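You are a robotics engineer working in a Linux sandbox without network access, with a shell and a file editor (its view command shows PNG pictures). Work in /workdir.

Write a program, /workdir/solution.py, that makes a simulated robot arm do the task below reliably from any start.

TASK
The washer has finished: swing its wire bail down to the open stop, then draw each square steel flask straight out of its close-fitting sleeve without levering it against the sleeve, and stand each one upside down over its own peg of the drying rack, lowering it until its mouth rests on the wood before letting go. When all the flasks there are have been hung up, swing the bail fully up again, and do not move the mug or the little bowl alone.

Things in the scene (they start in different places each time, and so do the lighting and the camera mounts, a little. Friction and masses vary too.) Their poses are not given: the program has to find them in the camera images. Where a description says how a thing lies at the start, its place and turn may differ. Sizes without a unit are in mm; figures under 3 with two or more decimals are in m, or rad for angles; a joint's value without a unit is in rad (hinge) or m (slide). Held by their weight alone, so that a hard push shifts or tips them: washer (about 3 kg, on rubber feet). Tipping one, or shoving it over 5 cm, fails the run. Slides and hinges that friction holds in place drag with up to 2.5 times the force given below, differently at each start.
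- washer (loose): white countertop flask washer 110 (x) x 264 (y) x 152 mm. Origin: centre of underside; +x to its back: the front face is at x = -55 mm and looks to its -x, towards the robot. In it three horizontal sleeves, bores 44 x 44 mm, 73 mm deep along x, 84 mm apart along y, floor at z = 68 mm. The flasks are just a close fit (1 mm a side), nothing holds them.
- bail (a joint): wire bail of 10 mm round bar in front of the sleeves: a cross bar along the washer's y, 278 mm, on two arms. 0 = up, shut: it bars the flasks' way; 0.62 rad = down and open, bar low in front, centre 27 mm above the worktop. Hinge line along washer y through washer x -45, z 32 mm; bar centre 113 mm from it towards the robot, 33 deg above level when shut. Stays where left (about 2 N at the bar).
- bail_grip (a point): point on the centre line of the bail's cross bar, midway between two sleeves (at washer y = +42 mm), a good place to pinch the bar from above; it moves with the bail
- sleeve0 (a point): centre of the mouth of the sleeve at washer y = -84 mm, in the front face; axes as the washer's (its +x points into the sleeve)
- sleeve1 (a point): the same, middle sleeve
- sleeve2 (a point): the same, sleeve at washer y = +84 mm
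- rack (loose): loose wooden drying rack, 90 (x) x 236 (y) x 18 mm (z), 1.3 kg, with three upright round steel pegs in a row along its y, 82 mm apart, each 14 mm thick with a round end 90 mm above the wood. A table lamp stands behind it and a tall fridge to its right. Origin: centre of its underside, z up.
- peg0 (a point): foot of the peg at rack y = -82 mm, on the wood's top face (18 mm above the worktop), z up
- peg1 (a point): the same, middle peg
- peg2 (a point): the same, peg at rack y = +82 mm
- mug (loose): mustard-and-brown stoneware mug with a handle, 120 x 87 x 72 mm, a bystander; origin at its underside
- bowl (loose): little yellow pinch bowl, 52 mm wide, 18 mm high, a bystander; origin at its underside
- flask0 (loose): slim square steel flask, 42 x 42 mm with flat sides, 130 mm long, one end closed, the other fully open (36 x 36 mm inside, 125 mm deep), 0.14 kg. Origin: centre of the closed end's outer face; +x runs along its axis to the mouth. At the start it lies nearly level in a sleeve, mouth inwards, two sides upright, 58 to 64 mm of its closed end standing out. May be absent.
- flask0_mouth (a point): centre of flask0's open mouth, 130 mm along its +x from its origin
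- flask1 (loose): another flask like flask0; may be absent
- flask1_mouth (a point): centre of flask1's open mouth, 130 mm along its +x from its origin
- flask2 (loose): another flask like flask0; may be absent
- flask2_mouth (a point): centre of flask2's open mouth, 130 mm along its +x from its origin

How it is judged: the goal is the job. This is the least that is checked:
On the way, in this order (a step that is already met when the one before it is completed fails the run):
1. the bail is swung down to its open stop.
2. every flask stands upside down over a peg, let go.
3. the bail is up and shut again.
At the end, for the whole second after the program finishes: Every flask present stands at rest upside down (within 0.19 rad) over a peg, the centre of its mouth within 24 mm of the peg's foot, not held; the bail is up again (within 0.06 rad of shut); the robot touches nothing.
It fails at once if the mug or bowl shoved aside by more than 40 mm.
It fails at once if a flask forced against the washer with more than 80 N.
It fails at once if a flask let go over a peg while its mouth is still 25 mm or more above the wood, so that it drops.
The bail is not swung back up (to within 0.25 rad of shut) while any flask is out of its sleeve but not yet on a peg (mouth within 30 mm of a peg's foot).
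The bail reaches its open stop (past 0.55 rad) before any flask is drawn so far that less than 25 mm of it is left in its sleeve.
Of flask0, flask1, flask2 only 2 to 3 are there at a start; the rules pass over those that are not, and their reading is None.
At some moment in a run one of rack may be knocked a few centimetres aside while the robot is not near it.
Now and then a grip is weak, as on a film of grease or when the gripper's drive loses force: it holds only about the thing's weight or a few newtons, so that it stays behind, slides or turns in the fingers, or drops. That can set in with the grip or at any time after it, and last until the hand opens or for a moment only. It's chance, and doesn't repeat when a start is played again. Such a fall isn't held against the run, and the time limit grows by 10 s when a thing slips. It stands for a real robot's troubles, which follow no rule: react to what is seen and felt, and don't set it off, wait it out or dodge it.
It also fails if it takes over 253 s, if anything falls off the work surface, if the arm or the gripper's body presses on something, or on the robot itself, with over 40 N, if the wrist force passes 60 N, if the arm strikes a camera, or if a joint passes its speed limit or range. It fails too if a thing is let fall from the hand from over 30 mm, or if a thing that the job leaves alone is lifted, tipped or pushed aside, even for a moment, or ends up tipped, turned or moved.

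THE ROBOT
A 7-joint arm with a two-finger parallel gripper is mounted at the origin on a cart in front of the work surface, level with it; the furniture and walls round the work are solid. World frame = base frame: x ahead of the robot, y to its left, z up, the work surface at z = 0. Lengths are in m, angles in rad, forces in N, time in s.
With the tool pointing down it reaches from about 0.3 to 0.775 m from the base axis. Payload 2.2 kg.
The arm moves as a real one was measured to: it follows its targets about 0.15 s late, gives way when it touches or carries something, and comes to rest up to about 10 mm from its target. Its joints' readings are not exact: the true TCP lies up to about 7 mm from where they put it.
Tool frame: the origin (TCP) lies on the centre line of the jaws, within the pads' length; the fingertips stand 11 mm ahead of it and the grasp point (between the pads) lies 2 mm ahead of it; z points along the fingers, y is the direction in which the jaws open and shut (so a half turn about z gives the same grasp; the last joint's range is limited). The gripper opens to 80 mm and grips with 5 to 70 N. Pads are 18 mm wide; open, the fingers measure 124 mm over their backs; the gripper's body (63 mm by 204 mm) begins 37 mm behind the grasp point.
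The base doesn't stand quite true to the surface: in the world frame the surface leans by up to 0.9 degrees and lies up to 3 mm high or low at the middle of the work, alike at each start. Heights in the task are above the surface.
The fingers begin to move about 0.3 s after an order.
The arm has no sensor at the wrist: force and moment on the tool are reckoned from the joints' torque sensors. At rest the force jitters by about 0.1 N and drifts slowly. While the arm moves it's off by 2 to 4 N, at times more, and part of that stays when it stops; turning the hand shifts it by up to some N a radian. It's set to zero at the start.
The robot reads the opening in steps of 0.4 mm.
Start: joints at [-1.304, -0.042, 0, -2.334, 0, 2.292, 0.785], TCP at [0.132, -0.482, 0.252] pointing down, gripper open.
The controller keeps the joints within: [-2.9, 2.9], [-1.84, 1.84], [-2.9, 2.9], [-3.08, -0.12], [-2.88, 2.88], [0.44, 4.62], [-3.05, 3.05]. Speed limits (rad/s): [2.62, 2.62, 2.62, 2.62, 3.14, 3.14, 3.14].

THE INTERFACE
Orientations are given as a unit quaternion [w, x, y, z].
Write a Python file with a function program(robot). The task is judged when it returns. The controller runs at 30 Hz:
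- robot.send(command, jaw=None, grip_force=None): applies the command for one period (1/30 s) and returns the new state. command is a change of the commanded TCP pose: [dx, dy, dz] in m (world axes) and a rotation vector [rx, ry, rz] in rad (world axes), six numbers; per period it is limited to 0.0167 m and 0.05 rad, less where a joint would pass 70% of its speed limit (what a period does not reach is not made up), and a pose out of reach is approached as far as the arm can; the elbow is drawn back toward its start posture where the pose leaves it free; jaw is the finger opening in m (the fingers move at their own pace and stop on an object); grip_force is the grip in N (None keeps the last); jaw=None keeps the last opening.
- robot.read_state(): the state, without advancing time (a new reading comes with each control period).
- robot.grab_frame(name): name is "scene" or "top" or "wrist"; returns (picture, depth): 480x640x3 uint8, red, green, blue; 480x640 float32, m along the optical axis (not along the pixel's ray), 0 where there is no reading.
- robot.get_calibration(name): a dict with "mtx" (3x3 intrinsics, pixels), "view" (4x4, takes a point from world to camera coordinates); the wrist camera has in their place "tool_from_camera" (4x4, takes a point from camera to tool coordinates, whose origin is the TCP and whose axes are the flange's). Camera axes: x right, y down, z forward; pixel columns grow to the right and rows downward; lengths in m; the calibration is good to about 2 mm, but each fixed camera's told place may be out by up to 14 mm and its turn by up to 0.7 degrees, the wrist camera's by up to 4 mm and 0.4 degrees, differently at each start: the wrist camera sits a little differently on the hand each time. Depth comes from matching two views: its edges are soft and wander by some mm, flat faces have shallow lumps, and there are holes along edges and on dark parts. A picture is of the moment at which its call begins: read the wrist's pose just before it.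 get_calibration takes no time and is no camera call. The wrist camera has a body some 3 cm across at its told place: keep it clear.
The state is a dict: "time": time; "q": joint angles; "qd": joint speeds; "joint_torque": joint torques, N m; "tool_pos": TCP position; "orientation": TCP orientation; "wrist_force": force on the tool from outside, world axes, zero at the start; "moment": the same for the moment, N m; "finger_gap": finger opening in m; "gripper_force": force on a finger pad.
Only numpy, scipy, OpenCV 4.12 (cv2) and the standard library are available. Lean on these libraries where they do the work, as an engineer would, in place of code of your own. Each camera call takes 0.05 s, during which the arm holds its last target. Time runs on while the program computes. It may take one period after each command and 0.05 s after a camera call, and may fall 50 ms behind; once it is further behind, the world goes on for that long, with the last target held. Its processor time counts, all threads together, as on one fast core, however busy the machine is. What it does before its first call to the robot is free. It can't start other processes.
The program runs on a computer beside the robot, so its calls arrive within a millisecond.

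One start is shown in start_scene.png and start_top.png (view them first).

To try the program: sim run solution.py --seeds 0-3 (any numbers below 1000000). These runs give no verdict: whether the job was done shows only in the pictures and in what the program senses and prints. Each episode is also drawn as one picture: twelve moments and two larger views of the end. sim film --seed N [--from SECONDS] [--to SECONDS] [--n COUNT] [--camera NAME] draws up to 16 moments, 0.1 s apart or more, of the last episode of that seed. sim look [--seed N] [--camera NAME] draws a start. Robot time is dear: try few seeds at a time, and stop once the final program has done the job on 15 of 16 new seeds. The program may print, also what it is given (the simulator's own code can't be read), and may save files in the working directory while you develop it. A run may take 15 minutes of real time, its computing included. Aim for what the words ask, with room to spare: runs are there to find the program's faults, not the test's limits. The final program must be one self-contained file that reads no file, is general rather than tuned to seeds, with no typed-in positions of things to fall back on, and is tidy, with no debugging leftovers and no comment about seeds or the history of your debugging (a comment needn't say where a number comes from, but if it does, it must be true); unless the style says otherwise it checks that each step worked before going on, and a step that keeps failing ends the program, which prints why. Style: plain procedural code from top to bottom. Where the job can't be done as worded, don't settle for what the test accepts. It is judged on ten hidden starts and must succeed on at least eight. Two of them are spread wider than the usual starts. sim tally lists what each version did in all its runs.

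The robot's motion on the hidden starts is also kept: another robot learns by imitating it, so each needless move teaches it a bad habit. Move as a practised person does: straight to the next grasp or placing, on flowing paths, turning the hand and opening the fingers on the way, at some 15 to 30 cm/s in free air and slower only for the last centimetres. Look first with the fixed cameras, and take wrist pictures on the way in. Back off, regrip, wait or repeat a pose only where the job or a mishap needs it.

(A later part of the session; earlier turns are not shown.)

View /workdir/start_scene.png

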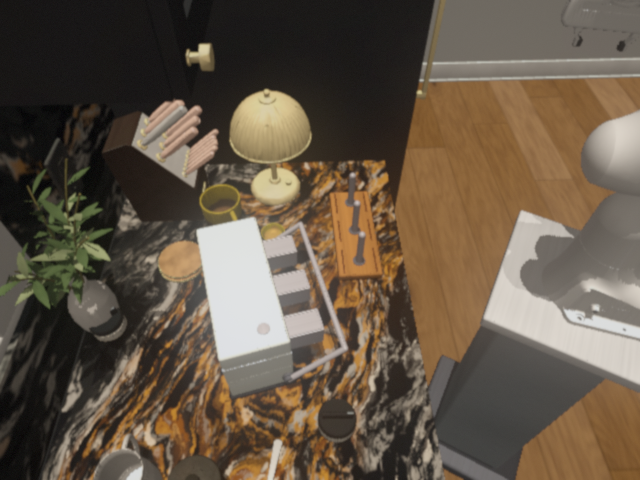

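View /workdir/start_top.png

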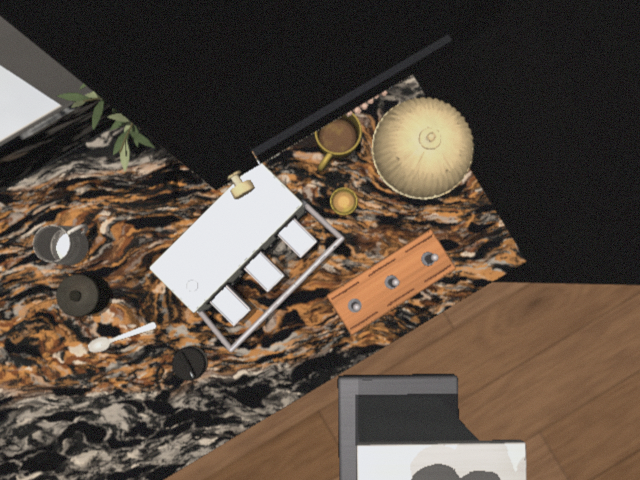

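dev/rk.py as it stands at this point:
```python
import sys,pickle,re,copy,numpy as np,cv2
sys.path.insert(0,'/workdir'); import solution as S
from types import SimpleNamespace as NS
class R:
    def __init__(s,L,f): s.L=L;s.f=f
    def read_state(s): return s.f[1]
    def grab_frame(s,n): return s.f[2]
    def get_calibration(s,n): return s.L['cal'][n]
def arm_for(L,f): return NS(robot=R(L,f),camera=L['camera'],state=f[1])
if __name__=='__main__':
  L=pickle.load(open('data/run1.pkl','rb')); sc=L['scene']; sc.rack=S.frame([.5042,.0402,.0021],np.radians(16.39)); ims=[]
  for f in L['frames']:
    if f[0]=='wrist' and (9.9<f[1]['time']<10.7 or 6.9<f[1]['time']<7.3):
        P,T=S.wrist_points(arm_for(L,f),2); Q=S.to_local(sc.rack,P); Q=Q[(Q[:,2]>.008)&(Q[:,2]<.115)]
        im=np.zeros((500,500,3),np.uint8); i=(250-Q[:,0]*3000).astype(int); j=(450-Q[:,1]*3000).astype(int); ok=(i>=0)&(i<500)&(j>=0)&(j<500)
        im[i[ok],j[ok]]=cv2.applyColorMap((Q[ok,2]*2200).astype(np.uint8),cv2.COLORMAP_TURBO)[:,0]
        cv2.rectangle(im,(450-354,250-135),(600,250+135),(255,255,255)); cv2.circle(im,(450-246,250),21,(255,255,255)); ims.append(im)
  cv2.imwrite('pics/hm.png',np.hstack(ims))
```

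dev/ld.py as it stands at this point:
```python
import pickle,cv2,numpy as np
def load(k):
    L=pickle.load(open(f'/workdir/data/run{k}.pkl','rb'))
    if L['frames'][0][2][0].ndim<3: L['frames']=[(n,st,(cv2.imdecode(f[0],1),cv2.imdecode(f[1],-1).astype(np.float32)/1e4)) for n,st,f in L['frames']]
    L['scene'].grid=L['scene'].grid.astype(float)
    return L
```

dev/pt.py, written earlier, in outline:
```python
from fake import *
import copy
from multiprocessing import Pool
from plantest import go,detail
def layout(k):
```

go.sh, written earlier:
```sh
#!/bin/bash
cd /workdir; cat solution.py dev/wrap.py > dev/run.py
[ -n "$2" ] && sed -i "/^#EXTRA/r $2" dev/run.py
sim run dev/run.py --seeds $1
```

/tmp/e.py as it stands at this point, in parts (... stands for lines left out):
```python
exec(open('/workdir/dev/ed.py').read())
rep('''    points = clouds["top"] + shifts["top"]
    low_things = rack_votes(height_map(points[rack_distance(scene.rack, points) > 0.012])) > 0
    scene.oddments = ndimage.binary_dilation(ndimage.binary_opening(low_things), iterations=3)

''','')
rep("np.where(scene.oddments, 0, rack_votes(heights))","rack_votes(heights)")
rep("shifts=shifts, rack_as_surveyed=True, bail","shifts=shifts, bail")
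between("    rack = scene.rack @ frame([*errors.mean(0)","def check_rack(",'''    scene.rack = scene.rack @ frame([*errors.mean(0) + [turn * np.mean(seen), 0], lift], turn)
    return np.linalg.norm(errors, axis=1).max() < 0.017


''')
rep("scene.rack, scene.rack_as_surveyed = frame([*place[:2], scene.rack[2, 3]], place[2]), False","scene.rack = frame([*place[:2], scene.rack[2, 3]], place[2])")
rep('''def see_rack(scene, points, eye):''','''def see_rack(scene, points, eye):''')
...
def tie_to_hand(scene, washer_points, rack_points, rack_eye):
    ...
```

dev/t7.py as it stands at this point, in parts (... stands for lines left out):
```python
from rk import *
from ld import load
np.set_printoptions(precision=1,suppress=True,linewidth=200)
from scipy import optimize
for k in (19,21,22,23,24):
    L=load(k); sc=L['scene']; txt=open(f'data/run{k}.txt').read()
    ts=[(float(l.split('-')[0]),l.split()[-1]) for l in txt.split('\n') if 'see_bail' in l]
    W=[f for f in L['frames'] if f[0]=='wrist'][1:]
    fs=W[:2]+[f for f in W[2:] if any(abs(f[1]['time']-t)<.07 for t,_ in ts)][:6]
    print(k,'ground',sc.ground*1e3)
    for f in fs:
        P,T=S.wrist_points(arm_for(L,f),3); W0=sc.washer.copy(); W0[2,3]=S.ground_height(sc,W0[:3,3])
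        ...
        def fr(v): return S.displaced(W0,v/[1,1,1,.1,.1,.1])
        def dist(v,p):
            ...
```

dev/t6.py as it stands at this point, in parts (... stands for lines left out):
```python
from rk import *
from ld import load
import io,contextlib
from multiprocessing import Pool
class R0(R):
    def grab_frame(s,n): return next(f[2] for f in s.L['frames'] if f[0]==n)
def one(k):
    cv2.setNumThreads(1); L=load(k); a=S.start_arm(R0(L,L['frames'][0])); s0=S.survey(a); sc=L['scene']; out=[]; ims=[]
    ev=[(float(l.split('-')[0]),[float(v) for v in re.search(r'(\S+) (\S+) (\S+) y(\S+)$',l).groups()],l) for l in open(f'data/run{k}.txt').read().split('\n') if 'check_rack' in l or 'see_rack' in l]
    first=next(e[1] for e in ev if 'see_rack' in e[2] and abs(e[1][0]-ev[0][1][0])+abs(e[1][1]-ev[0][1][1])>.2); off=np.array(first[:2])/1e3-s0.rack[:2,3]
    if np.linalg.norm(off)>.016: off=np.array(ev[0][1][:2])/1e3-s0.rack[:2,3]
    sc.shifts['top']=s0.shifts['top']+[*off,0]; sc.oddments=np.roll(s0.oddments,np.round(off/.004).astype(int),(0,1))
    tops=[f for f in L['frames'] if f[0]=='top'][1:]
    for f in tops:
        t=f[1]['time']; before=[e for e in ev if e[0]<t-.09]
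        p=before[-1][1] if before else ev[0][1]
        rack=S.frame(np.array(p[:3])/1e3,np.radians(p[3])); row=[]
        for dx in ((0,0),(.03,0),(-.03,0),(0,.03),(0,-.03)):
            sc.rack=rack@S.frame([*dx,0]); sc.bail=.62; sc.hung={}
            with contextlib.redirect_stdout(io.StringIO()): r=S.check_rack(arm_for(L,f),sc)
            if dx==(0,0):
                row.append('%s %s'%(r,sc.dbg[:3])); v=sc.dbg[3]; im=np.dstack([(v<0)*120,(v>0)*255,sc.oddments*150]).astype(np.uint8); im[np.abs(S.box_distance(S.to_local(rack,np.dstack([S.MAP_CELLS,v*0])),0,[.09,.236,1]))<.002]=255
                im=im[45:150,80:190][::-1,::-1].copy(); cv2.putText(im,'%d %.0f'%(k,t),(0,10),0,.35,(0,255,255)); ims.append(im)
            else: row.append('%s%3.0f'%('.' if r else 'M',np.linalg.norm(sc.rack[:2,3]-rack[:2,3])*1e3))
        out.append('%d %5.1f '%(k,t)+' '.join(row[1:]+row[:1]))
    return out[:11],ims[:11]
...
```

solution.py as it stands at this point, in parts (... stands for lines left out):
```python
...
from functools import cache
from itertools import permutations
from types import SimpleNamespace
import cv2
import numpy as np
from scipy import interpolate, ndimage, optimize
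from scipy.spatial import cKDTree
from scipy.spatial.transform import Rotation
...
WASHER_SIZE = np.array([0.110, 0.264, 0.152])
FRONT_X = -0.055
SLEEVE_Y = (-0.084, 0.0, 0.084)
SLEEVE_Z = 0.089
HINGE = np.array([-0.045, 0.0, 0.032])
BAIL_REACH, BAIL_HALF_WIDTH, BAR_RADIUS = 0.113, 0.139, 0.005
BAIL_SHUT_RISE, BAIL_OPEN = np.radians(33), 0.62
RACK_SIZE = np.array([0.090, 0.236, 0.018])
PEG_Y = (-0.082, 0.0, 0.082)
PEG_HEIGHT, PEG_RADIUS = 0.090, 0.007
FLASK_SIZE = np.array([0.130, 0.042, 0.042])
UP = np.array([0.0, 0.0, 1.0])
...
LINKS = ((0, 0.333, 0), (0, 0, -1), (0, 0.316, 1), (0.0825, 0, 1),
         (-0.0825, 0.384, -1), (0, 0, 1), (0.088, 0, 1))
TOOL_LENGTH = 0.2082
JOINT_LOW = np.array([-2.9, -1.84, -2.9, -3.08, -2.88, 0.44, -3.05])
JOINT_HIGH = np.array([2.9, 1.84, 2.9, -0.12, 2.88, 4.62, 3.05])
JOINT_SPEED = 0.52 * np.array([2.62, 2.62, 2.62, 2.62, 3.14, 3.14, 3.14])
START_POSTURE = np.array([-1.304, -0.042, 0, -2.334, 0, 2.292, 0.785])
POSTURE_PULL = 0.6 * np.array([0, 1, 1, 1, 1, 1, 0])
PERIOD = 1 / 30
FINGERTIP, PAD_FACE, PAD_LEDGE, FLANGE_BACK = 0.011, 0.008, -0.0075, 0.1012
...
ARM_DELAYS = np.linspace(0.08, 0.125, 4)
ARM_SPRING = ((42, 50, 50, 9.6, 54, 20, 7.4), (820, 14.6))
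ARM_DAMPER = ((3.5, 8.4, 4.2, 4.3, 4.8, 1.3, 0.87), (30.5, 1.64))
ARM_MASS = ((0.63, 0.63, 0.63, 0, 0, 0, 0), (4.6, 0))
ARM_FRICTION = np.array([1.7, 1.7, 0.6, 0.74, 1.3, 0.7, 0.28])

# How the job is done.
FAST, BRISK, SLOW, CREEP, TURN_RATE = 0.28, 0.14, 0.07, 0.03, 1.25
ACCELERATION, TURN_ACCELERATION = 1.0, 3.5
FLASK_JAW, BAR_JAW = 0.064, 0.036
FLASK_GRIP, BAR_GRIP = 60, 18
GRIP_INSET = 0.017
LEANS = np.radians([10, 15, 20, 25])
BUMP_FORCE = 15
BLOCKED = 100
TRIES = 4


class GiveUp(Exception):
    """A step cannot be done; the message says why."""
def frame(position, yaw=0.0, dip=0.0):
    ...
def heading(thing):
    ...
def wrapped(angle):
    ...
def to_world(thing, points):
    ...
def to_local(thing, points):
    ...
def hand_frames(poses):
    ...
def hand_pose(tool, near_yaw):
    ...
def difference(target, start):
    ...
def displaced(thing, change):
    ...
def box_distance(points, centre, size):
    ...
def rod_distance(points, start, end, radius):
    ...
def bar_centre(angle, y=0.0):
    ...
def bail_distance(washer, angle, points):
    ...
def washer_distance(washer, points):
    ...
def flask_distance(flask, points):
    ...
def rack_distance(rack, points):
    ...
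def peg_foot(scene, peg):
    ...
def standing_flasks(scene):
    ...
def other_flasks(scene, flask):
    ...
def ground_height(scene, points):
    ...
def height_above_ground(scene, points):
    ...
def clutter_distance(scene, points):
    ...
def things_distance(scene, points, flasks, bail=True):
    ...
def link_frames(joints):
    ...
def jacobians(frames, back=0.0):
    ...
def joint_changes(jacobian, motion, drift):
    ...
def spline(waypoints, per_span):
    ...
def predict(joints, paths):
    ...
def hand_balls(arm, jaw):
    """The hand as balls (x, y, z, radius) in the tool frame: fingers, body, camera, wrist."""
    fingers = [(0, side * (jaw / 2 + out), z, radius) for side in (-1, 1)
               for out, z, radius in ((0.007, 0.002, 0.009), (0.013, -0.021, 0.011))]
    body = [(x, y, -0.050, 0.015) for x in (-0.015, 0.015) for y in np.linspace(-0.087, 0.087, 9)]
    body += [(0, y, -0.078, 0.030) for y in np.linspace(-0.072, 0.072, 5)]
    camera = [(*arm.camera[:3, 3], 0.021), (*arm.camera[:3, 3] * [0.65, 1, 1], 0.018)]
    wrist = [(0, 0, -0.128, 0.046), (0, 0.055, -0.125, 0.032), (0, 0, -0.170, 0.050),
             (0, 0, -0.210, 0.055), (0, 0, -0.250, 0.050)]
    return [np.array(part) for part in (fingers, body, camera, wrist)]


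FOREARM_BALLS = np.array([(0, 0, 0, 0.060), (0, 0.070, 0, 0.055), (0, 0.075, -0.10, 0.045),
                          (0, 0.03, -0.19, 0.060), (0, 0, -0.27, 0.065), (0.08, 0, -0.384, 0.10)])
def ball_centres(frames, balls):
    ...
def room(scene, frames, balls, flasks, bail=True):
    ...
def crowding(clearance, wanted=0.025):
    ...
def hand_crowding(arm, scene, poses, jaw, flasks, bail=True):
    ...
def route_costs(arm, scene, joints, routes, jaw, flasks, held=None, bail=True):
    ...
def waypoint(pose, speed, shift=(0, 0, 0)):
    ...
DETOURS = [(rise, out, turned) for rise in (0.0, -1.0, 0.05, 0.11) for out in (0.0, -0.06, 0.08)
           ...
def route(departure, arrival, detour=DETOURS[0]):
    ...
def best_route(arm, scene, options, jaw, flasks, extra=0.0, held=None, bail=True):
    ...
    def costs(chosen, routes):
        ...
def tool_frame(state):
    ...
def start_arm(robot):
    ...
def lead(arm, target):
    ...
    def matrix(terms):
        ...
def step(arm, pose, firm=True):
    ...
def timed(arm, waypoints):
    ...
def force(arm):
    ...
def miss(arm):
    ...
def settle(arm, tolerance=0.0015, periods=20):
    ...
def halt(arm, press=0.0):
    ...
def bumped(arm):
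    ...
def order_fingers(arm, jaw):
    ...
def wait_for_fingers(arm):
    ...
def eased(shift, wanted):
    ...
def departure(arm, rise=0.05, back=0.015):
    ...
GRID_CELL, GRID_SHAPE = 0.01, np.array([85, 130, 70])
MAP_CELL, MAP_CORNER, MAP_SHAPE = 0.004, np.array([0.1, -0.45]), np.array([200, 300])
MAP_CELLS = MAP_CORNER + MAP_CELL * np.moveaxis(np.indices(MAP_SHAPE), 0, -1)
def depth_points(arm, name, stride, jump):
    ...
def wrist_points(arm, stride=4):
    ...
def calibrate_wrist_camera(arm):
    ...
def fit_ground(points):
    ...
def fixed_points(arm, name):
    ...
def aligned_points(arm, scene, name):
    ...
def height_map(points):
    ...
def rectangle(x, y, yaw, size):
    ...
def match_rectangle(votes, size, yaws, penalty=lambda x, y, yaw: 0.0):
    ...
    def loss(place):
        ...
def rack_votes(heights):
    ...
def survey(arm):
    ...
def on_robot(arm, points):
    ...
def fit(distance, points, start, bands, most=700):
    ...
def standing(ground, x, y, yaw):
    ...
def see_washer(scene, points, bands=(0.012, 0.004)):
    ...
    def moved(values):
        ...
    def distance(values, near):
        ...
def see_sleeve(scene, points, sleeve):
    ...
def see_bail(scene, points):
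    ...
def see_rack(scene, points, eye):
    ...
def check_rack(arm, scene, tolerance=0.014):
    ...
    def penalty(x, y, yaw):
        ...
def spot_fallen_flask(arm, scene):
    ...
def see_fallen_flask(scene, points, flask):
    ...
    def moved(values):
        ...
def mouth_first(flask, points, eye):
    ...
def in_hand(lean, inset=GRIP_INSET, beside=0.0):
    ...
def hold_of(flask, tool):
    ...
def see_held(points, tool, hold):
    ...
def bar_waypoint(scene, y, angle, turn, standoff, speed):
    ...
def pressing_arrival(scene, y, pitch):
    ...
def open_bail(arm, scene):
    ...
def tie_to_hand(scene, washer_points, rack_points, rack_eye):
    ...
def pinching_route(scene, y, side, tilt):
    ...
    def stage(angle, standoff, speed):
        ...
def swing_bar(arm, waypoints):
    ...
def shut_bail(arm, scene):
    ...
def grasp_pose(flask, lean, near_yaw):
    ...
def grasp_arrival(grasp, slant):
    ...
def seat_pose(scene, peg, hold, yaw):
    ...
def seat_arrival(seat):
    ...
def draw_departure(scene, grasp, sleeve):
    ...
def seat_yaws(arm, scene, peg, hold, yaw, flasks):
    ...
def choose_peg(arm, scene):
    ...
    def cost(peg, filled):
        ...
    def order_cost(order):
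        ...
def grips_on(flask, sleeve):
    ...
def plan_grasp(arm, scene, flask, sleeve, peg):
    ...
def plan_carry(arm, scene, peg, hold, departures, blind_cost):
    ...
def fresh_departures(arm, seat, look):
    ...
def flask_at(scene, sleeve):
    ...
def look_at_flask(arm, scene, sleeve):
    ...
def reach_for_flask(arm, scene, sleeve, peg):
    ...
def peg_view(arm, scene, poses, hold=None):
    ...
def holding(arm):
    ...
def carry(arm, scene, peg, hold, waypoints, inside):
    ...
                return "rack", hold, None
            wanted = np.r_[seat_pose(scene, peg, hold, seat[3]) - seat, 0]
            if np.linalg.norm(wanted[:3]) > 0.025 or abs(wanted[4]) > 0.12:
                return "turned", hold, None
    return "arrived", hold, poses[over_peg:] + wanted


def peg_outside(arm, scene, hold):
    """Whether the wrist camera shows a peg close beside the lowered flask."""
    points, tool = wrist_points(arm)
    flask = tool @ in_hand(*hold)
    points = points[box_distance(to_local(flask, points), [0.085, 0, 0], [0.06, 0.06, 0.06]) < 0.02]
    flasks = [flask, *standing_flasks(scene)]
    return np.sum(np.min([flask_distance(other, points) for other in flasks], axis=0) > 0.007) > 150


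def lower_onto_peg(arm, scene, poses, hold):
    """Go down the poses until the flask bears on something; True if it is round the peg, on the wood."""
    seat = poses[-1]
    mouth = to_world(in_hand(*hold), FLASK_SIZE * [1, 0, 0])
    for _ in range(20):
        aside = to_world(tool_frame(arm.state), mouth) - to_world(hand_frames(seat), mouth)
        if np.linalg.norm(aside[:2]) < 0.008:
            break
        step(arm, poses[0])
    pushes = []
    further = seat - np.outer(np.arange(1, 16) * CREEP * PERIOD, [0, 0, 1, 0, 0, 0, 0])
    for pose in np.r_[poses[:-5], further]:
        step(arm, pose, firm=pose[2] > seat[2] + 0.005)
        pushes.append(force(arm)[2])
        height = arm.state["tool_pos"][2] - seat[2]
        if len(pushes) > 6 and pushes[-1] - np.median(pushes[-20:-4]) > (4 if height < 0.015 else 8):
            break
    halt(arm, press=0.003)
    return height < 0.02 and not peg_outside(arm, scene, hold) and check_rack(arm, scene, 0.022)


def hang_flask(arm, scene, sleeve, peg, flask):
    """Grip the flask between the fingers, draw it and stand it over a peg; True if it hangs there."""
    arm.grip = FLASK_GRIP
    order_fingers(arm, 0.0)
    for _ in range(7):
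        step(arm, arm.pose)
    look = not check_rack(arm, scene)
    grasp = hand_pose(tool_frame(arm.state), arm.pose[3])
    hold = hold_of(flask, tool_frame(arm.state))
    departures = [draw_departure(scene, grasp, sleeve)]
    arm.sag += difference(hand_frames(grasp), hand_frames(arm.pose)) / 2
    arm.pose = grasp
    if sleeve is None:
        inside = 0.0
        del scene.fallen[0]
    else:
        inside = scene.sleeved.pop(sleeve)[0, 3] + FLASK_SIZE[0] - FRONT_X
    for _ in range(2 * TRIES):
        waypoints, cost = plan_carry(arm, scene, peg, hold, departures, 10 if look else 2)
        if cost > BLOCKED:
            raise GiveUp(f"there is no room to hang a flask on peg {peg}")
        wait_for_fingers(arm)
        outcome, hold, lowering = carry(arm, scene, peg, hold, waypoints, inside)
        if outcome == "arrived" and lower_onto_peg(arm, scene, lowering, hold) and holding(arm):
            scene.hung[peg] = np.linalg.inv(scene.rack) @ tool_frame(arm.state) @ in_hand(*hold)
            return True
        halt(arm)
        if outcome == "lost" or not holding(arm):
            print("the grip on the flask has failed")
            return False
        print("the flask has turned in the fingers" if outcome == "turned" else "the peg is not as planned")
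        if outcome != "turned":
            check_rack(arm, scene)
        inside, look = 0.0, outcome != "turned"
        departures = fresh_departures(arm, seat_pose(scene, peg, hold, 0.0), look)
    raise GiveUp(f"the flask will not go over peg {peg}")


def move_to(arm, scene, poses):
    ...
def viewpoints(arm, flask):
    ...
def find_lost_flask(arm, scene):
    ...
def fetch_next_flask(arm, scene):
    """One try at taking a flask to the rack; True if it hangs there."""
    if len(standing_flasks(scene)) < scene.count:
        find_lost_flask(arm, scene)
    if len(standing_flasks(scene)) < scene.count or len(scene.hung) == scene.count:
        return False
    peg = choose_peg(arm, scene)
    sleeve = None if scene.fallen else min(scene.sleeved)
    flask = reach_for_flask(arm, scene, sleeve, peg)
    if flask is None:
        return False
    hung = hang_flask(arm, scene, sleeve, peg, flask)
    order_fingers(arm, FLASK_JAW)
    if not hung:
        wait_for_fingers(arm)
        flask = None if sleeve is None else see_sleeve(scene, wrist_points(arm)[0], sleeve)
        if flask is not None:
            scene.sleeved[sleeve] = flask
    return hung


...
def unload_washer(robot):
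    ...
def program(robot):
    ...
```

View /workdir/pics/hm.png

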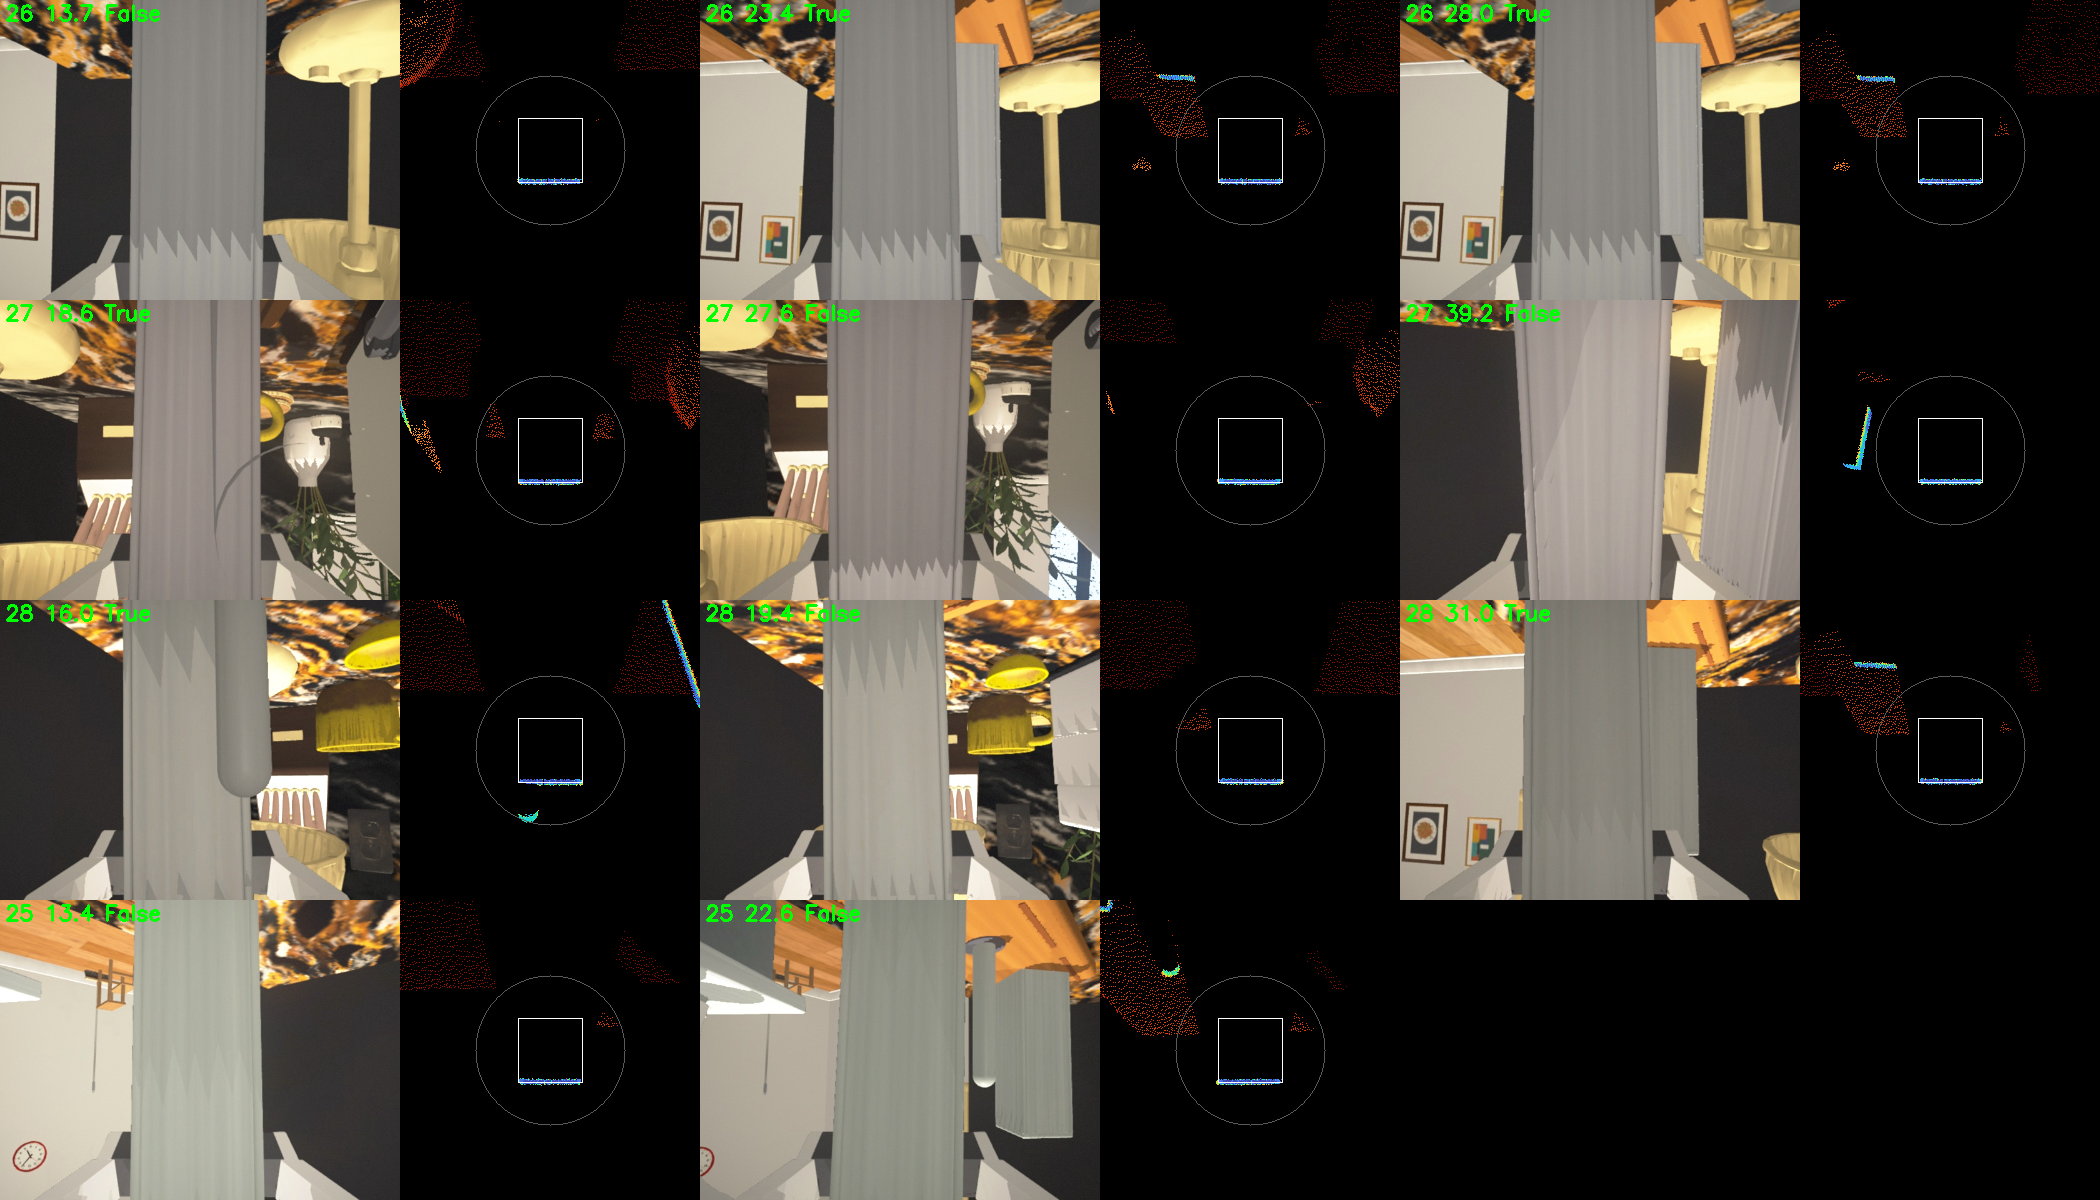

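```bash
cd /workdir && cat > dev/t10.py <<'E'
from rk import *
from ld import load
np.set_printoptions(precision=1,suppress=True,linewidth=200)
L=load(27); sc=L['scene']; sc.rack=S.frame([.4974,.0989,.0011],np.radians(-64.36)); arm=NS(camera=L['camera'])
for c,jaw,s,pose,sag in [x for x in L['steps'] if 14.2<=x[2]['time']<=20][::3]:
    T=S.tool_frame(s); o=[]
    for b in S.hand_balls(arm,.042):
        C=S.ball_centres(T,b); o+=[(S.rack_distance(sc.rack,C)-b[:,3]).min(),(S.washer_distance(sc.washer,C)-b[:,3]).min(),(S.clutter_distance(sc,C)-b[:,3]).min()]
    print('%5.2f'%s['time'],S.to_local(sc.rack,T[:3,3])*1e3,'cam',S.to_local(sc.rack,(T@L['camera'])[:3,3])*1e3,'F',s['wrist_force']@sc.rack[:3,:3],np.round(np.array(o[3:9])*1e3))
E
python3 dev/t10.py
```

```text
14.20 [  2.   79.4 245.2] cam [ 24.2 -24.3 210.3] F [-2.5  0.5 -1.6] [132. 107.  29.  87. 145.  96.]
14.30 [  2.3  80.1 236.2] cam [ 22.6 -24.  201.3] F [-0.4  3.3 -0.9] [123.  99.  29.  78. 141.  95.]
14.40 [  0.6  79.2 224.2] cam [ 21.8 -25.  190.4] F [-0.7  2.2 -3.4] [112.  91.  25.  67. 138.  93.]
14.50 [ -1.3  79.2 213.6] cam [ 20.9 -24.9 179.9] F [-3.1  1.3 -3.5] [102.  84.  17.  57. 135.  91.]
14.60 [ -2.   79.6 204.7] cam [ 20.6 -24.3 170.7] F [-1.8  1.  -2. ] [ 93.  78.  10.  49. 132.  89.]
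14.70 [ -1.7  80.  196.4] cam [ 20.6 -23.8 161.9] F [-0.9  0.2  0.6] [ 85.  72.   5.  41. 130.  89.]
14.80 [ -1.2  80.2 187.1] cam [ 20.6 -23.6 152.3] F [-1.2 -1.  -2.3] [ 76.  67.   2.  32. 128.  88.]
14.90 [ -0.8  80.2 176.2] cam [ 20.6 -23.6 141. ] F [-1.7  1.2 -0.7] [ 65.  61.  -0.  23. 127.  87.]
15.00 [ -0.3  80.3 164.2] cam [ 20.7 -23.5 128.8] F [-0.8 -0.  -0.7] [ 54.  57.  -3.  14. 126.  89.]
15.10 [  0.3  80.4 152.9] cam [ 21.1 -23.4 117.5] F [ -4.9 -10.8   8.4] [ 43.  51.  -6.   8. 127.  91.]
15.20 [  0.4  79.6 147.3] cam [ 21.5 -24.2 111.9] F [-4.3 -6.7 -0.8] [ 38.  49.  -0.   6. 127.  91.]
15.30 [  0.5  79.4 146.7] cam [ 21.4 -24.4 111.4] F [-3.8 -4.7  0.2] [ 37.  49.  -0.   6. 127.  91.]
15.62 [  0.5  79.5 146.3] cam [ 21.4 -24.4 111.1] F [-3.5 -4.9  3.2] [ 37.  48.  -0.   6. 127.  91.]
15.72 [  0.5  79.5 146.5] cam [ 21.4 -24.4 111.3] F [-2.1 -1.9 -1.1] [ 37.  48.  -0.   6. 127.  91.]
15.87 [  1.2  80.2 152.2] cam [ 21.8 -23.5 116.4] F [-3.6 -0.7 -3.4] [ 42.  50.   2.   8. 127.  91.]
16.02 [  1.6  80.8 172.3] cam [ 22.7 -22.5 135.4] F [-1.8  2.3 -2.4] [ 60.  59.  -0.  19. 128.  88.]
16.17 [  0.6  78.9 199.4] cam [ 21.8 -24.4 162.8] F [ 0.6  1.8 -0.9] [ 86.  73.  20.  42. 132.  89.]
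16.27 [ -1.2  77.  214.3] cam [ 20.2 -26.4 178.2] F [-0.1  1.2 -3.3] [101.  84.  21.  56. 136.  94.]
16.37 [ -1.8  76.  226. ] cam [ 19.5 -27.6 190.4] F [-1.2  0.5 -1.9] [112.  93.  30.  68. 139. 102.]
16.47 [ -1.5  76.  234.5] cam [ 19.8 -27.8 199.3] F [-0.2  0.8 -1.1] [121.  99.  30.  76. 141. 102.]
16.57 [ -0.8  76.3 240.3] cam [ 20.5 -27.5 205.1] F [-2.4  0.8 -3. ] [127. 104.  37.  82. 143. 105.]
16.67 [  0.6  77.9 245.6] cam [ 21.1 -26.  210.3] F [-0.8  1.2 -3.4] [132. 107.  37.  86. 144.  96.]
16.77 [  2.8  82.1 253.1] cam [ 18.8 -22.5 217.3] F [-0.9 -0.4 -2.3] [140. 109.  42.  92. 143.  98.]
16.92 [  2.4  86.2 264.6] cam [ 10.6 -19.1 228.4] F [ 0.7  3.1 -0.3] [152. 114.  47. 101. 140. 102.]
17.02 [  0.6  85.1 259.1] cam [  7.1 -20.6 223.6] F [-3.5  2.1  1. ] [147. 108.  45.  96. 137. 109.]
17.12 [  0.9  83.7 243.4] cam [  8.1 -22.2 208.6] F [-1.7 -0.3 -1.3] [132.  96.  37.  82. 132. 107.]
17.22 [  1.6  82.3 225.7] cam [  9.9 -23.4 190.8] F [-0.7  1.7 -1.5] [114.  83.  25.  65. 129. 104.]
17.32 [  1.8  81.2 212.1] cam [ 10.8 -24.3 176.8] F [-1.1 -0.1 -3.9] [101.  73.  21.  52. 128. 101.]
17.42 [  1.1  80.8 204.1] cam [ 10.3 -24.6 168.4] F [-0.9  1.   0.6] [ 93.  68.  22.  45. 126. 100.]
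17.52 [ -0.3  80.7 199.3] cam [  8.9 -24.6 163.2] F [-0.5  2.6 -0.7] [ 88.  64.  25.  39. 123. 100.]
17.62 [ -1.5  80.4 193.4] cam [  7.5 -24.8 157.3] F [-2.4  0.6 -2. ] [ 82.  60.  25.  34. 121.  99.]
17.72 [ -1.8  80.  183.9] cam [  6.9 -25.4 148. ] F [-2.5  0.6 -1.2] [ 73.  54.  21.  26. 119.  99.]
17.82 [ -1.4  79.  170.8] cam [  7.1 -26.4 135. ] F [-3.5 -0.6 -1. ] [ 60.  49.  17.  16. 119.  99.]
17.92 [ -0.6  78.4 157. ] cam [  7.8 -27.  121.3] F [-0.9 -1.5 -2.3] [ 47.  46.  12.   7. 120. 100.]
18.02 [  0.5  79.  146. ] cam [  8.8 -26.4 110.2] F [-0.4  1.  -1.6] [ 37.  39.  10.   1. 120. 102.]
18.12 [  1.1  80.2 138.9] cam [  9.4 -25.2 103. ] F [ 0.7  2.6 -2.8] [ 32.  35.  10.  -1. 120. 105.]
18.22 [  1.   81.2 135.1] cam [  9.3 -24.2  99.2] F [-0.5  0.5 -1.8] [ 29.  33.  -0.  -2. 119. 109.]
18.32 [  0.6  81.5 133.1] cam [  8.9 -23.9  97.3] F [-0.8  0.2 -2.1] [ 28.  32.  -0.  -2. 119. 109.]
18.42 [  0.4  81.5 132.5] cam [  8.8 -23.8  96.6] F [-1.1  0.2  0.4] [ 27.  32.  -0.  -3. 119. 109.]
18.52 [  0.4  81.9 132.5] cam [  8.7 -23.3  96.3] F [-1.6 -2.   4.3] [ 27.  32.  -0.  -3. 119. 109.]
18.67 [  0.3  82.  132.5] cam [  8.7 -23.2  96.3] F [-1.1 -1.9  3.4] [ 27.  31.  -0.  -3. 118. 109.]
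18.97 [  0.7  82.4 132.8] cam [  9.  -22.9  96.5] F [-0.4  1.4 -2. ] [ 28.  31.  -0.  -3. 118. 109.]
19.07 [  0.7  82.4 132.8] cam [  9.  -22.9  96.5] F [-0.5  1.4 -1.9] [ 28.  31.  -0.  -3. 118. 109.]
19.17 [  0.7  82.6 133.6] cam [  9.  -22.5  97.2] F [-0.7  1.3 -3.1] [ 29.  31.  -0.  -4. 118. 109.]
19.32 [  1.3  84.  149.1] cam [  9.6 -21.  112.1] F [-1.5  1.8 -3.4] [ 42.  37.  -0.  -2. 118.  93.]
19.62 [ -2.6  72.8 141.7] cam [  5.5 -33.4 108.3] F [-3.2 -0.6 -2.8] [ 32.  42.  10.   7. 123. 114.]
19.73 [ -2.1  73.  136.4] cam [  5.9 -33.3 103.2] F [-0.9  0.8 -3.3] [ 27.  40.  10.   6. 123. 114.]
19.88 [  0.1  79.7 142.4] cam [  8.2 -26.  107.4] F [-0.2  1.5 -3.8] [ 35.  38.  10.  -0. 120. 105.]
19.98 [  0.9  84.  148.9] cam [  9.2 -21.2 112.6] F [-1.6 -0.4 -2.3] [ 42.  38.  -0.  -2. 117. 102.]
```

```bash
cd /workdir && cat > dev/t11.py <<'E'
from pt import *
arm,sc=layout(int(sys.argv[1])); sc.bail=.62; del sc.sleeved[0]
for peg in (2,):
  for lean in (15,25,35,45):
    row=[]
    for yaw in range(-120,250,15):
        p=S.seat_pose(sc,peg,(np.radians(lean),),np.radians(yaw)); t=S.hand_frames(p+np.outer([0,.05,.11],[0,0,1,0,0,0]))
        c=[S.room(sc,t,b,S.standing_flasks(sc)).min() for b in S.hand_balls(arm,.064)]; row.append('%d:%d%s'%(yaw,min(c)*1e3,'fbcw'[np.argmin(c)]))
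    print(peg,lean,' '.join(row))
E
python3 dev/t11.py 14; export OMP_NUM_THREADS=1; python3 dev/pt.py "[14,54,94,19,4,10]" 0 "S.LEANS=np.radians([10,17,25,33,41])"
```

```text
2 15 -120:-20b -105:-35b -90:-40w -75:-55w -60:-55w -45:-55w -30:-49w -15:-55w 0:-49w 15:-60w 30:-24b 45:-24b 60:-30b 75:-30b 90:-33w 105:-33w 120:-33w 135:-22b 150:-30b 165:-23b 180:-8b 195:-3c 210:-12c 225:-9b 240:-20b
2 25 -120:-20b -105:-35b -90:-26w -75:-40w -60:-55w -45:-55w -30:-55w -15:-45w 0:-44w 15:-55w 30:-35b 45:-20b 60:-20b 75:-16b 90:-14b 105:-27c 120:-20c 135:-12b 150:-17b 165:-19b 180:-8b 195:4c 210:-1c 225:-9b 240:-20b
2 35 -120:-24b -105:-35b -90:-35b -75:-35b -60:-55w -45:-60w -30:-60w -15:-55w 0:-37w 15:-37w 30:-35b 45:-35b 60:-20b 75:-3b 90:-12c 105:-31c 120:-21c 135:1b 150:-4b 165:-17b 180:-10b 195:10c 210:0b 225:-20b 240:-24b
2 45 -120:-35b -105:-24b -90:-24b -75:-35b -60:-51w -45:-51w -30:-55w -15:-51w 0:-37w 15:-37w 30:-26w 45:-35b 60:-20b 75:-9b 90:-12c 105:-32c 120:-21c 135:6c 150:4b 165:-9b 180:-9b 195:13b 210:0b 225:-20b 240:-35b
14 W [0.46 0.36] 49 R [0.49 0.11] -64
   bail (-0.042, 0.2) cost 8.8 T4.8 dx0.10 miss0.020 slack0.19@4
   sl0 lean 41 cost 14.1 [7, 5, 30, 52, 113, 180] T2.0 dx0.08 miss0.006 slack0.36@4 | peg 2 yaw 193 cost 12.1 [25, 3, 19, 45, 79, 119, 20] T5.4 dx0.03 miss0.014 slack0.23@4 [0.18 0.76 0.51]
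   sl1 lean 10 cost 14.7 [7, 13, 12, 43, 74, 215] T3.5 dx0.07 miss0.018 slack0.36@5 | peg 1 yaw 145 cost 9.3 [25, 7, 19, 38, 120, 158, 17] T4.7 dx0.05 miss0.005 slack0.29@4 [0.06 0.63 0.41]
   sl2 lean 10 cost 10.9 [8, 13, 12, 45, 120, 170] T3.1 dx0.09 miss0.006 slack0.32@4 | peg 0 yaw 129 cost 6.5 [17, 26, 19, 79, 141, 137, 20] T4.5 dx0.07 miss0.004 slack0.24@4 [0.00 0.45 0.41]
   shut (0.08, 1, 0.3) cost 5.7 [4, 14, 59, 55, 139, 138] T3.5 dx0.08 miss0.007 slack0.27@4
54 W [0.46 0.36] 49 R [0.48 0.09] -64
   bail (-0.042, 0.2) cost 8.8 T4.8 dx0.10 miss0.020 slack0.19@4
   sl0 lean 17 cost 10.4 [7, 12, 18, 59, 128, 182] T1.4 dx0.08 miss0.002 slack0.36@4 | peg 2 yaw 177 cost 8.4 [25, 9, 23, 42, 173, 179, 18] T5.1 dx0.07 miss0.010 slack0.18@5 [0.15 0.70 0.49]
   sl1 lean 10 cost 11.7 [7, 13, 12, 49, 184, 201] T3.5 dx0.13 miss0.011 slack0.18@5 | peg 1 yaw 129 cost 6.8 [20, 22, 19, 25, 104, 159, 18] T4.5 dx0.09 miss0.004 slack0.29@4 [0.06 0.60 0.48]
   sl2 lean 10 cost 10.6 [8, 13, 12, 37, 104, 171] T2.9 dx0.09 miss0.005 slack0.32@4 | peg 0 yaw 121 cost 6.4 [15, 18, 19, 79, 141, 141, 20] T4.5 dx0.07 miss0.004 slack0.24@4 [0.00 0.55 0.48]
   shut (0.08, 1, 0.3) cost 5.8 [4, 14, 59, 55, 139, 138] T3.5 dx0.08 miss0.007 slack0.27@4
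94 W [0.46 0.36] 49 R [0.48 0.09] -64
   bail (-0.042, 0.2) cost 8.8 T4.8 dx0.10 miss0.020 slack0.19@4
   sl0 lean 17 cost 11.3 [7, 12, 18, 59, 128, 182] T1.4 dx0.08 miss0.002 slack0.36@4 | peg 2 yaw 177 cost 9.4 [25, 5, 23, 42, 168, 181, 18] T5.1 dx0.07 miss0.010 slack0.17@5 [0.19 0.71 0.51]
   sl1 lean 10 cost 11.9 [7, 13, 12, 49, 175, 208] T3.5 dx0.13 miss0.011 slack0.17@5 | peg 1 yaw 129 cost 6.6 [20, 19, 18, 24, 101, 159, 18] T4.5 dx0.09 miss0.004 slack0.29@4 [0.06 0.62 0.49]
   sl2 lean 10 cost 10.7 [8, 13, 12, 32, 101, 171] T2.9 dx0.09 miss0.005 slack0.32@4 | peg 0 yaw 121 cost 6.4 [15, 18, 19, 79, 138, 143, 20] T4.5 dx0.07 miss0.004 slack0.24@4 [0.00 0.55 0.49]
   shut (0.08, 1, 0.3) cost 5.8 [4, 14, 59, 55, 138, 138] T3.5 dx0.08 miss0.007 slack0.27@4
19 W [0.47 0.32] 16 R [0.49 0.02] 13
   bail (-0.042, 0.1) cost 10.7 T4.9 dx0.07 miss0.017 slack0.18@4
   sl0 lean 10 cost 15.3 [7, 13, 13, 49, 121, 142] T1.5 dx0.07 miss0.003 slack0.29@4 | peg 0 yaw 136 cost 11.3 [25, 6, 20, 24, 156, 101, 15] T5.0 dx0.04 miss0.006 slack0.17@4 [0.15 0.72 0.51]
   sl1 lean 10 cost 15.1 [7, 13, 11, 49, 151, 164] T3.4 dx0.10 miss0.009 slack0.42@4 | peg 1 yaw 168 cost 9.1 [24, 10, 20, 66, 166, 113, 15] T5.5 dx0.07 miss0.013 slack0.15@5 [0.06 0.62 0.49]
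   sl2 lean 25 cost 17.1 [8, 12, 27, 57, 163, 132] T4.4 dx0.08 miss0.026 slack0.16@5 | peg 2 yaw 176 cost 11.9 [18, 0, 47, 60, 180, 124, 20] T5.9 dx0.07 miss0.015 slack0.17@7 [0.00 0.55 0.49]
   shut (0.08, 1, 0.3) cost 6.3 [6, 14, 61, 55, 123, 134] T3.9 dx0.08 miss0.008 slack0.19@5
4 W [0.48 0.33] 23 R [0.5  0.04] 8
   bail (-0.042, 0.1) cost 9.6 T4.9 dx0.08 miss0.017 slack0.21@4
   sl0 lean 10 cost 11.7 [7, 13, 16, 49, 131, 158] T1.4 dx0.07 miss0.002 slack0.28@4 | peg 0 yaw 127 cost 9.6 [25, 7, 18, 21, 110, 134, 16] T4.8 dx0.06 miss0.005 slack0.23@4 [0.16 0.62 0.40]
   sl1 lean 10 cost 12.5 [7, 13, 16, 47, 110, 180] T3.1 dx0.11 miss0.006 slack0.45@4 | peg 1 yaw 167 cost 7.8 [23, 14, 23, 72, 173, 124, 16] T5.4 dx0.08 miss0.012 slack0.21@5 [0.05 0.53 0.47]
   sl2 lean 10 cost 15.2 [8, 13, 16, 49, 179, 139] T3.7 dx0.14 miss0.015 slack0.22@5 | peg 2 yaw 175 cost 10.1 [19, 4, 21, 69, 193, 132, 15] T5.5 dx0.11 miss0.013 slack0.25@5 [0.00 0.55 0.47]
   shut (0.08, 1, 0.3) cost 6.2 [4, 14, 63, 55, 139, 139] T3.8 dx0.09 miss0.008 slack0.25@5
10 W [0.48 0.31] 16 R [0.54 0.03] 31
   bail (-0.042, 0.1) cost 10.2 T4.9 dx0.07 miss0.017 slack0.19@4
   sl0 lean 10 cost 15.0 [7, 13, 15, 49, 121, 147] T1.5 dx0.07 miss0.002 slack0.30@4 | peg 1 yaw -160 cost 11.6 [25, 23, 21, 79, 46, 107, 14] T5.7 dx0.04 miss0.010 slack0.17@5 [0.13 0.66 0.47]
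   sl1 lean 10 cost 14.1 [8, 13, 15, 39, 46, 194] T4.0 dx0.10 miss0.012 slack0.17@5 | peg 2 yaw -152 cost 10.0 [14, 16, 21, 79, 98, 136, 14] T5.6 dx0.07 miss0.011 slack0.18@5 [0.03 0.56 0.46]
   shut (0.08, 1, 0.3) cost 8.7 [4, 14, 53, 55, 98, 169] T6.1 dx0.07 miss0.016 slack0.18@5
infeasible [] of 6 mean cost 10.30 T/flask 7.88
```

```bash
cd /workdir && cat > /tmp/e.py <<'E'
exec(open('/workdir/dev/ed.py').read())
rep("LEANS = np.radians([10, 15, 20, 25])","LEANS = np.radians([10, 17, 25, 33, 41])")
rep("(*arm.camera[:3, 3], 0.021)","(*arm.camera[:3, 3], 0.023)")
between("def peg_outside(","def lower_onto_peg(",'''def peg_outside(arm, scene, hold):
    """Whether the wrist camera shows a peg close beside the lowered flask."""
    points, tool = wrist_points(arm)
    flask = tool @ in_hand(*hold)
    x, y, z = to_local(flask, points).T
    points = points[(x > 0.04) & (x < FLASK_SIZE[0] - 0.015) & (np.hypot(y, z) < 0.055)]
    for other in standing_flasks(scene):
        points = points[flask_distance(other, points) > 0.014]
    return np.sum(flask_distance(flask, points) > 0.007) > 150


''')
save()
E
python3 /tmp/e.py; cat > dev/t12.py <<'E'
from rk import *
from ld import load
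for k in (25,26,27,28):
    L=load(k); sc=L['scene']; lines=open(f'data/run{k}.txt').read().split('\n'); o=[]; hung=dict(sc.hung); sc.hung={}; n=0
    for l in lines:
        if 'see_held' in l and 'None' not in l: hold=np.array([float(v) for v in l.split()[-3:]])*[np.pi/180,1e-3,1e-3]
        if 'see_rack' in l or 'check_rack' in l: p=[float(v) for v in re.search(r'(\S+) (\S+) (\S+) y(\S+)$',l).groups()]; sc.rack=S.frame(np.array(p[:3])/1e3,np.radians(p[3]))
        if 'hang_flask' in l and 'True' in l: n+=1; sc.hung=dict(list(hung.items())[:n])
        if 'peg_outside' not in l: continue
        t=float(l.split('-')[0]); f=min([f for f in L['frames'] if f[0]=='wrist'],key=lambda f:abs(f[1]['time']-t))
        o.append((t,bool(S.peg_outside(arm_for(L,f),sc,hold))))
    print(k,o)
E
python3 dev/t12.py; grep -E "bail" data/run25.txt data/run27.txt; sed -i 's/(19,21,22,23,24)/eval(sys.argv[1])/' dev/t7.py; python3 dev/t7.py 25,27; export OMP_NUM_THREADS=1; python3 dev/pt.py "range(40)" 16
```

```text
25 [(13.4, False), (22.6, False)]
26 [(13.7, False), (23.4, False), (28.0, False), (32.6, False), (37.3, False), (41.9, False), (47.4, False), (52.0, False)]
27 [(18.6, False), (27.6, False), (39.2, False), (50.2, False)]
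28 [(16.0, True), (19.4, False), (31.0, False), (35.7, False), (40.4, False), (45.1, False), (49.8, False), (54.5, False), (59.2, False), (63.9, False)]
data/run25.txt:  5.8-  5.8 w 49 see_bail [26ms] True 0.620
data/run25.txt:  0.0-  5.8 w 49 open_bail [1712ms] True
data/run25.txt: 25.6- 25.6 w189 see_bail [21ms] True 0.610
data/run25.txt: 30.2- 30.2 w212 see_bail [33ms] True 0.000
data/run25.txt: 30.2- 30.2 w212 see_bail [32ms] True 0.000
data/run25.txt: 22.8- 30.2 w212 shut_bail [2233ms] True
data/run27.txt:  6.0-  6.0 w 45 see_bail [24ms] True 0.620
data/run27.txt:  0.0-  6.0 w 45 open_bail [1664ms] True
data/run27.txt: 53.1- 53.1 w385 see_bail [28ms] True 0.620
data/run27.txt: 58.6- 58.6 w408 see_bail [31ms] True 0.000
data/run27.txt: 58.6- 58.6 w408 see_bail [32ms] True 0.000
data/run27.txt: 50.3- 58.6 w408 shut_bail [2814ms] True
25 ground [ 30.9   2.2 -14.4]
  t  2.9 v [ 0.  -0.  -0.7 -1.4 -0.4 -0. ] n top/ground/front 0 6932 0 top 0.0 bar r 115.6 angle 0.027 116 []
  t  3.7 v [ 2.9 -5.4 -0.  -0.9 -0.7 -0.1] n top/ground/front 36 12411 2755 top 152.4 bar r 113.7 angle 0.017 856 []
  t  5.8 v [-2.  -1.7 -0.3 -0.6 -0.6 -0.1] n top/ground/front 0 11129 333 top 0.0 bar r 113.3 angle 0.615 744 ['0.620']
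  t 25.6 v [-3.8  3.6 -0.   0.1  0.1 -0.4] n top/ground/front 0 22421 2972 top 0.0 bar r 113.1 angle 0.615 491 ['0.610']
  t 30.2 v [-0.   0.1  0.2 -0.   0.   0.2] n top/ground/front 25 19511 3909 top 152.4 bar r 113.7 angle -0.006 395 ['0.000', '0.000']
27 ground [ 23.6   6.3 -10.1]
  t  3.2 v [ 0.7 -3.5  0.2  0.  -0.3 -0. ] n top/ground/front 0 8051 265 top 0.0 bar r 112.3 angle 0.002 644 []
  t  3.6 v [ 28.4 -27.7  -0.1  -0.1  -0.2   1. ] n top/ground/front 267 7500 2748 top 152.0 bar r 111.9 angle -0.000 789 []
  t  6.0 v [-1.1 -1.4 -1.4  0.3 -0.3  0.3] n top/ground/front 0 12185 327 top 0.0 bar r 112.7 angle 0.617 732 ['0.620']
  t 53.1 v [-4.3  3.5 -1.2  0.1  0.  -0.3] n top/ground/front 0 13894 4139 top 0.0 bar r 112.8 angle 0.617 634 ['0.620']
  t 58.6 v [-0.4  0.4 -1.  -0.1  0.1  0.3] n top/ground/front 0 12392 5380 top 0.0 bar r 112.9 angle -0.005 586 ['0.000', '0.000']
19 W [0.47 0.32] 16 R [0.49 0.02] 13
   bail (-0.042, 0.1) cost 11.2 T4.9 dx0.07 miss0.017 slack0.18@4
   sl0 lean 10 cost 15.6 [7, 13, 11, 49, 121, 142] T1.5 dx0.07 miss0.003 slack0.29@4 | peg 0 yaw 144 cost 11.5 [25, 5, 18, 34, 149, 101, 15] T5.1 dx0.04 miss0.008 slack0.17@4 [0.12 0.50 0.32]
   sl1 lean 10 cost 15.5 [7, 13, 11, 49, 149, 155] T3.5 dx0.10 miss0.011 slack0.42@4 | peg 1 yaw 168 cost 9.2 [21, 10, 18, 66, 166, 113, 15] T5.5 dx0.07 miss0.014 slack0.15@5 [0.05 0.44 0.33]
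   sl2 lean 25 cost 17.1 [8, 12, 25, 57, 163, 132] T4.4 dx0.08 miss0.026 slack0.16@5 | peg 2 yaw 176 cost 11.9 [18, 0, 45, 60, 180, 124, 20] T5.9 dx0.07 miss0.015 slack0.17@7 [0.00 0.38 0.31]
   shut (0.08, 1, 0.3) cost 6.3 [6, 14, 59, 55, 123, 134] T3.9 dx0.08 miss0.008 slack0.19@5
infeasible [] of 40 mean cost 8.63 T/flask 7.19
```

```bash
cd /workdir && cat > /tmp/e.py <<'E'
exec(open('/workdir/dev/ed.py').read())
between("def lower_onto_peg(","def hang_flask(",'''def lower_onto_peg(arm, scene, poses, hold):
    """Go down the poses until the flask bears on something; True if it is round the peg, on the wood."""
    seat = poses[-1]
    mouth = to_world(in_hand(*hold), FLASK_SIZE * [1, 0, 0])
    if not check_rack(arm, scene, PEG_MISS):
        return False
    for _ in range(20):
        aside = to_world(tool_frame(arm.state), mouth) - to_world(hand_frames(seat), mouth)
        if np.linalg.norm(aside[:2]) < 0.008:
            break
        step(arm, poses[0])
    forces = [force(arm)] * 5
    further = seat - np.outer(np.arange(1, 16) * CREEP * PERIOD, [0, 0, 1, 0, 0, 0, 0])
    for pose in np.r_[poses[:-5], further]:
        step(arm, pose, firm=pose[2] > seat[2] + 0.005)
        forces.append(force(arm))
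        push = forces[-1] - np.median(forces[-20:-4], axis=0)
        height = arm.state["tool_pos"][2] - seat[2]
        if push[2] > (4 if height < 0.01 else 8) or np.linalg.norm(push) > 1.5 * BUMP_FORCE:
            break
    halt(arm, press=0.003)
    slid_down = height < 0.02 and np.linalg.norm(push[:2]) < push[2]
    on_wood = height < 0.01 or slid_down
    return on_wood and not peg_outside(arm, scene, hold) and check_rack(arm, scene, PEG_MISS)


''')
rep("GRIP_INSET = 0.017\n","GRIP_INSET = 0.017\nPEG_MISS = 0.022\n")
save()
E
python3 /tmp/e.py; time dev/go.sh 0,7,14,11,17,18,19,20 2>&1 | grep -v drawn
```

```text
seed 0: ran (43.6 s, 1.42 s of it while the program computed)
  peaks (forces smoothed over 0.04 s; joint_speed as a share of its limit): {'wrist_N': 13.52, 'joint_speed': 0.63}
  printed:
    3 flasks hung up and the bail shut
    log 29
seed 7: ran (48.18 s, 1.5 s of it while the program computed)
  peaks (forces smoothed over 0.04 s; joint_speed as a share of its limit): {'wrist_N': 14.04, 'joint_speed': 0.67}
  printed:
    the rack has moved by 39 mm
    the peg is not as planned
    3 flasks hung up and the bail shut
    log 31
seed 14: ran (46.92 s, 1.58 s of it while the program computed)
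  peaks (forces smoothed over 0.04 s; joint_speed as a share of its limit): {'wrist_N': 10.31, 'joint_speed': 0.62}
  printed:
    the peg is not as planned
    3 flasks hung up and the bail shut
    log 30
seed 11: ran (43.59 s, 1.41 s of it while the program computed)
  peaks (forces smoothed over 0.04 s; joint_speed as a share of its limit): {'wrist_N': 14.58, 'joint_speed': 0.55}
  printed:
    3 flasks hung up and the bail shut
    log 32
seed 17: ran (59.82 s, 1.93 s of it while the program computed)
  peaks (forces smoothed over 0.04 s; joint_speed as a share of its limit): {'wrist_N': 11.04, 'joint_speed': 0.68}
  printed:
    the rack has moved by 32 mm
    the rack has moved by 24 mm
    the peg is not as planned
    the peg is not as planned
    3 flasks hung up and the bail shut
    log 35
seed 18: ran (46.28 s, 1.62 s of it while the program computed)
  peaks (forces smoothed over 0.04 s; joint_speed as a share of its limit): {'wrist_N': 14.37, 'joint_speed': 0.58}
  printed:
    the peg is not as planned
    3 flasks hung up and the bail shut
    log 34
seed 19: ran (50.25 s, 1.4 s of it while the program computed)
  peaks (forces smoothed over 0.04 s; joint_speed as a share of its limit): {'wrist_N': 11.27, 'joint_speed': 0.63}
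  printed:
    the rack has moved by 40 mm
    3 flasks hung up and the bail shut
    log 36
seed 20: ran (32.39 s, 1.39 s of it while the program computed)
  peaks (forces smoothed over 0.04 s; joint_speed as a share of its limit): {'wrist_N': 12.47, 'joint_speed': 0.59}
  printed:
    2 flasks hung up and the bail shut
    log 33
8 run

real	7m53.601s
user	0m0.068s
sys	0m0.063s
```

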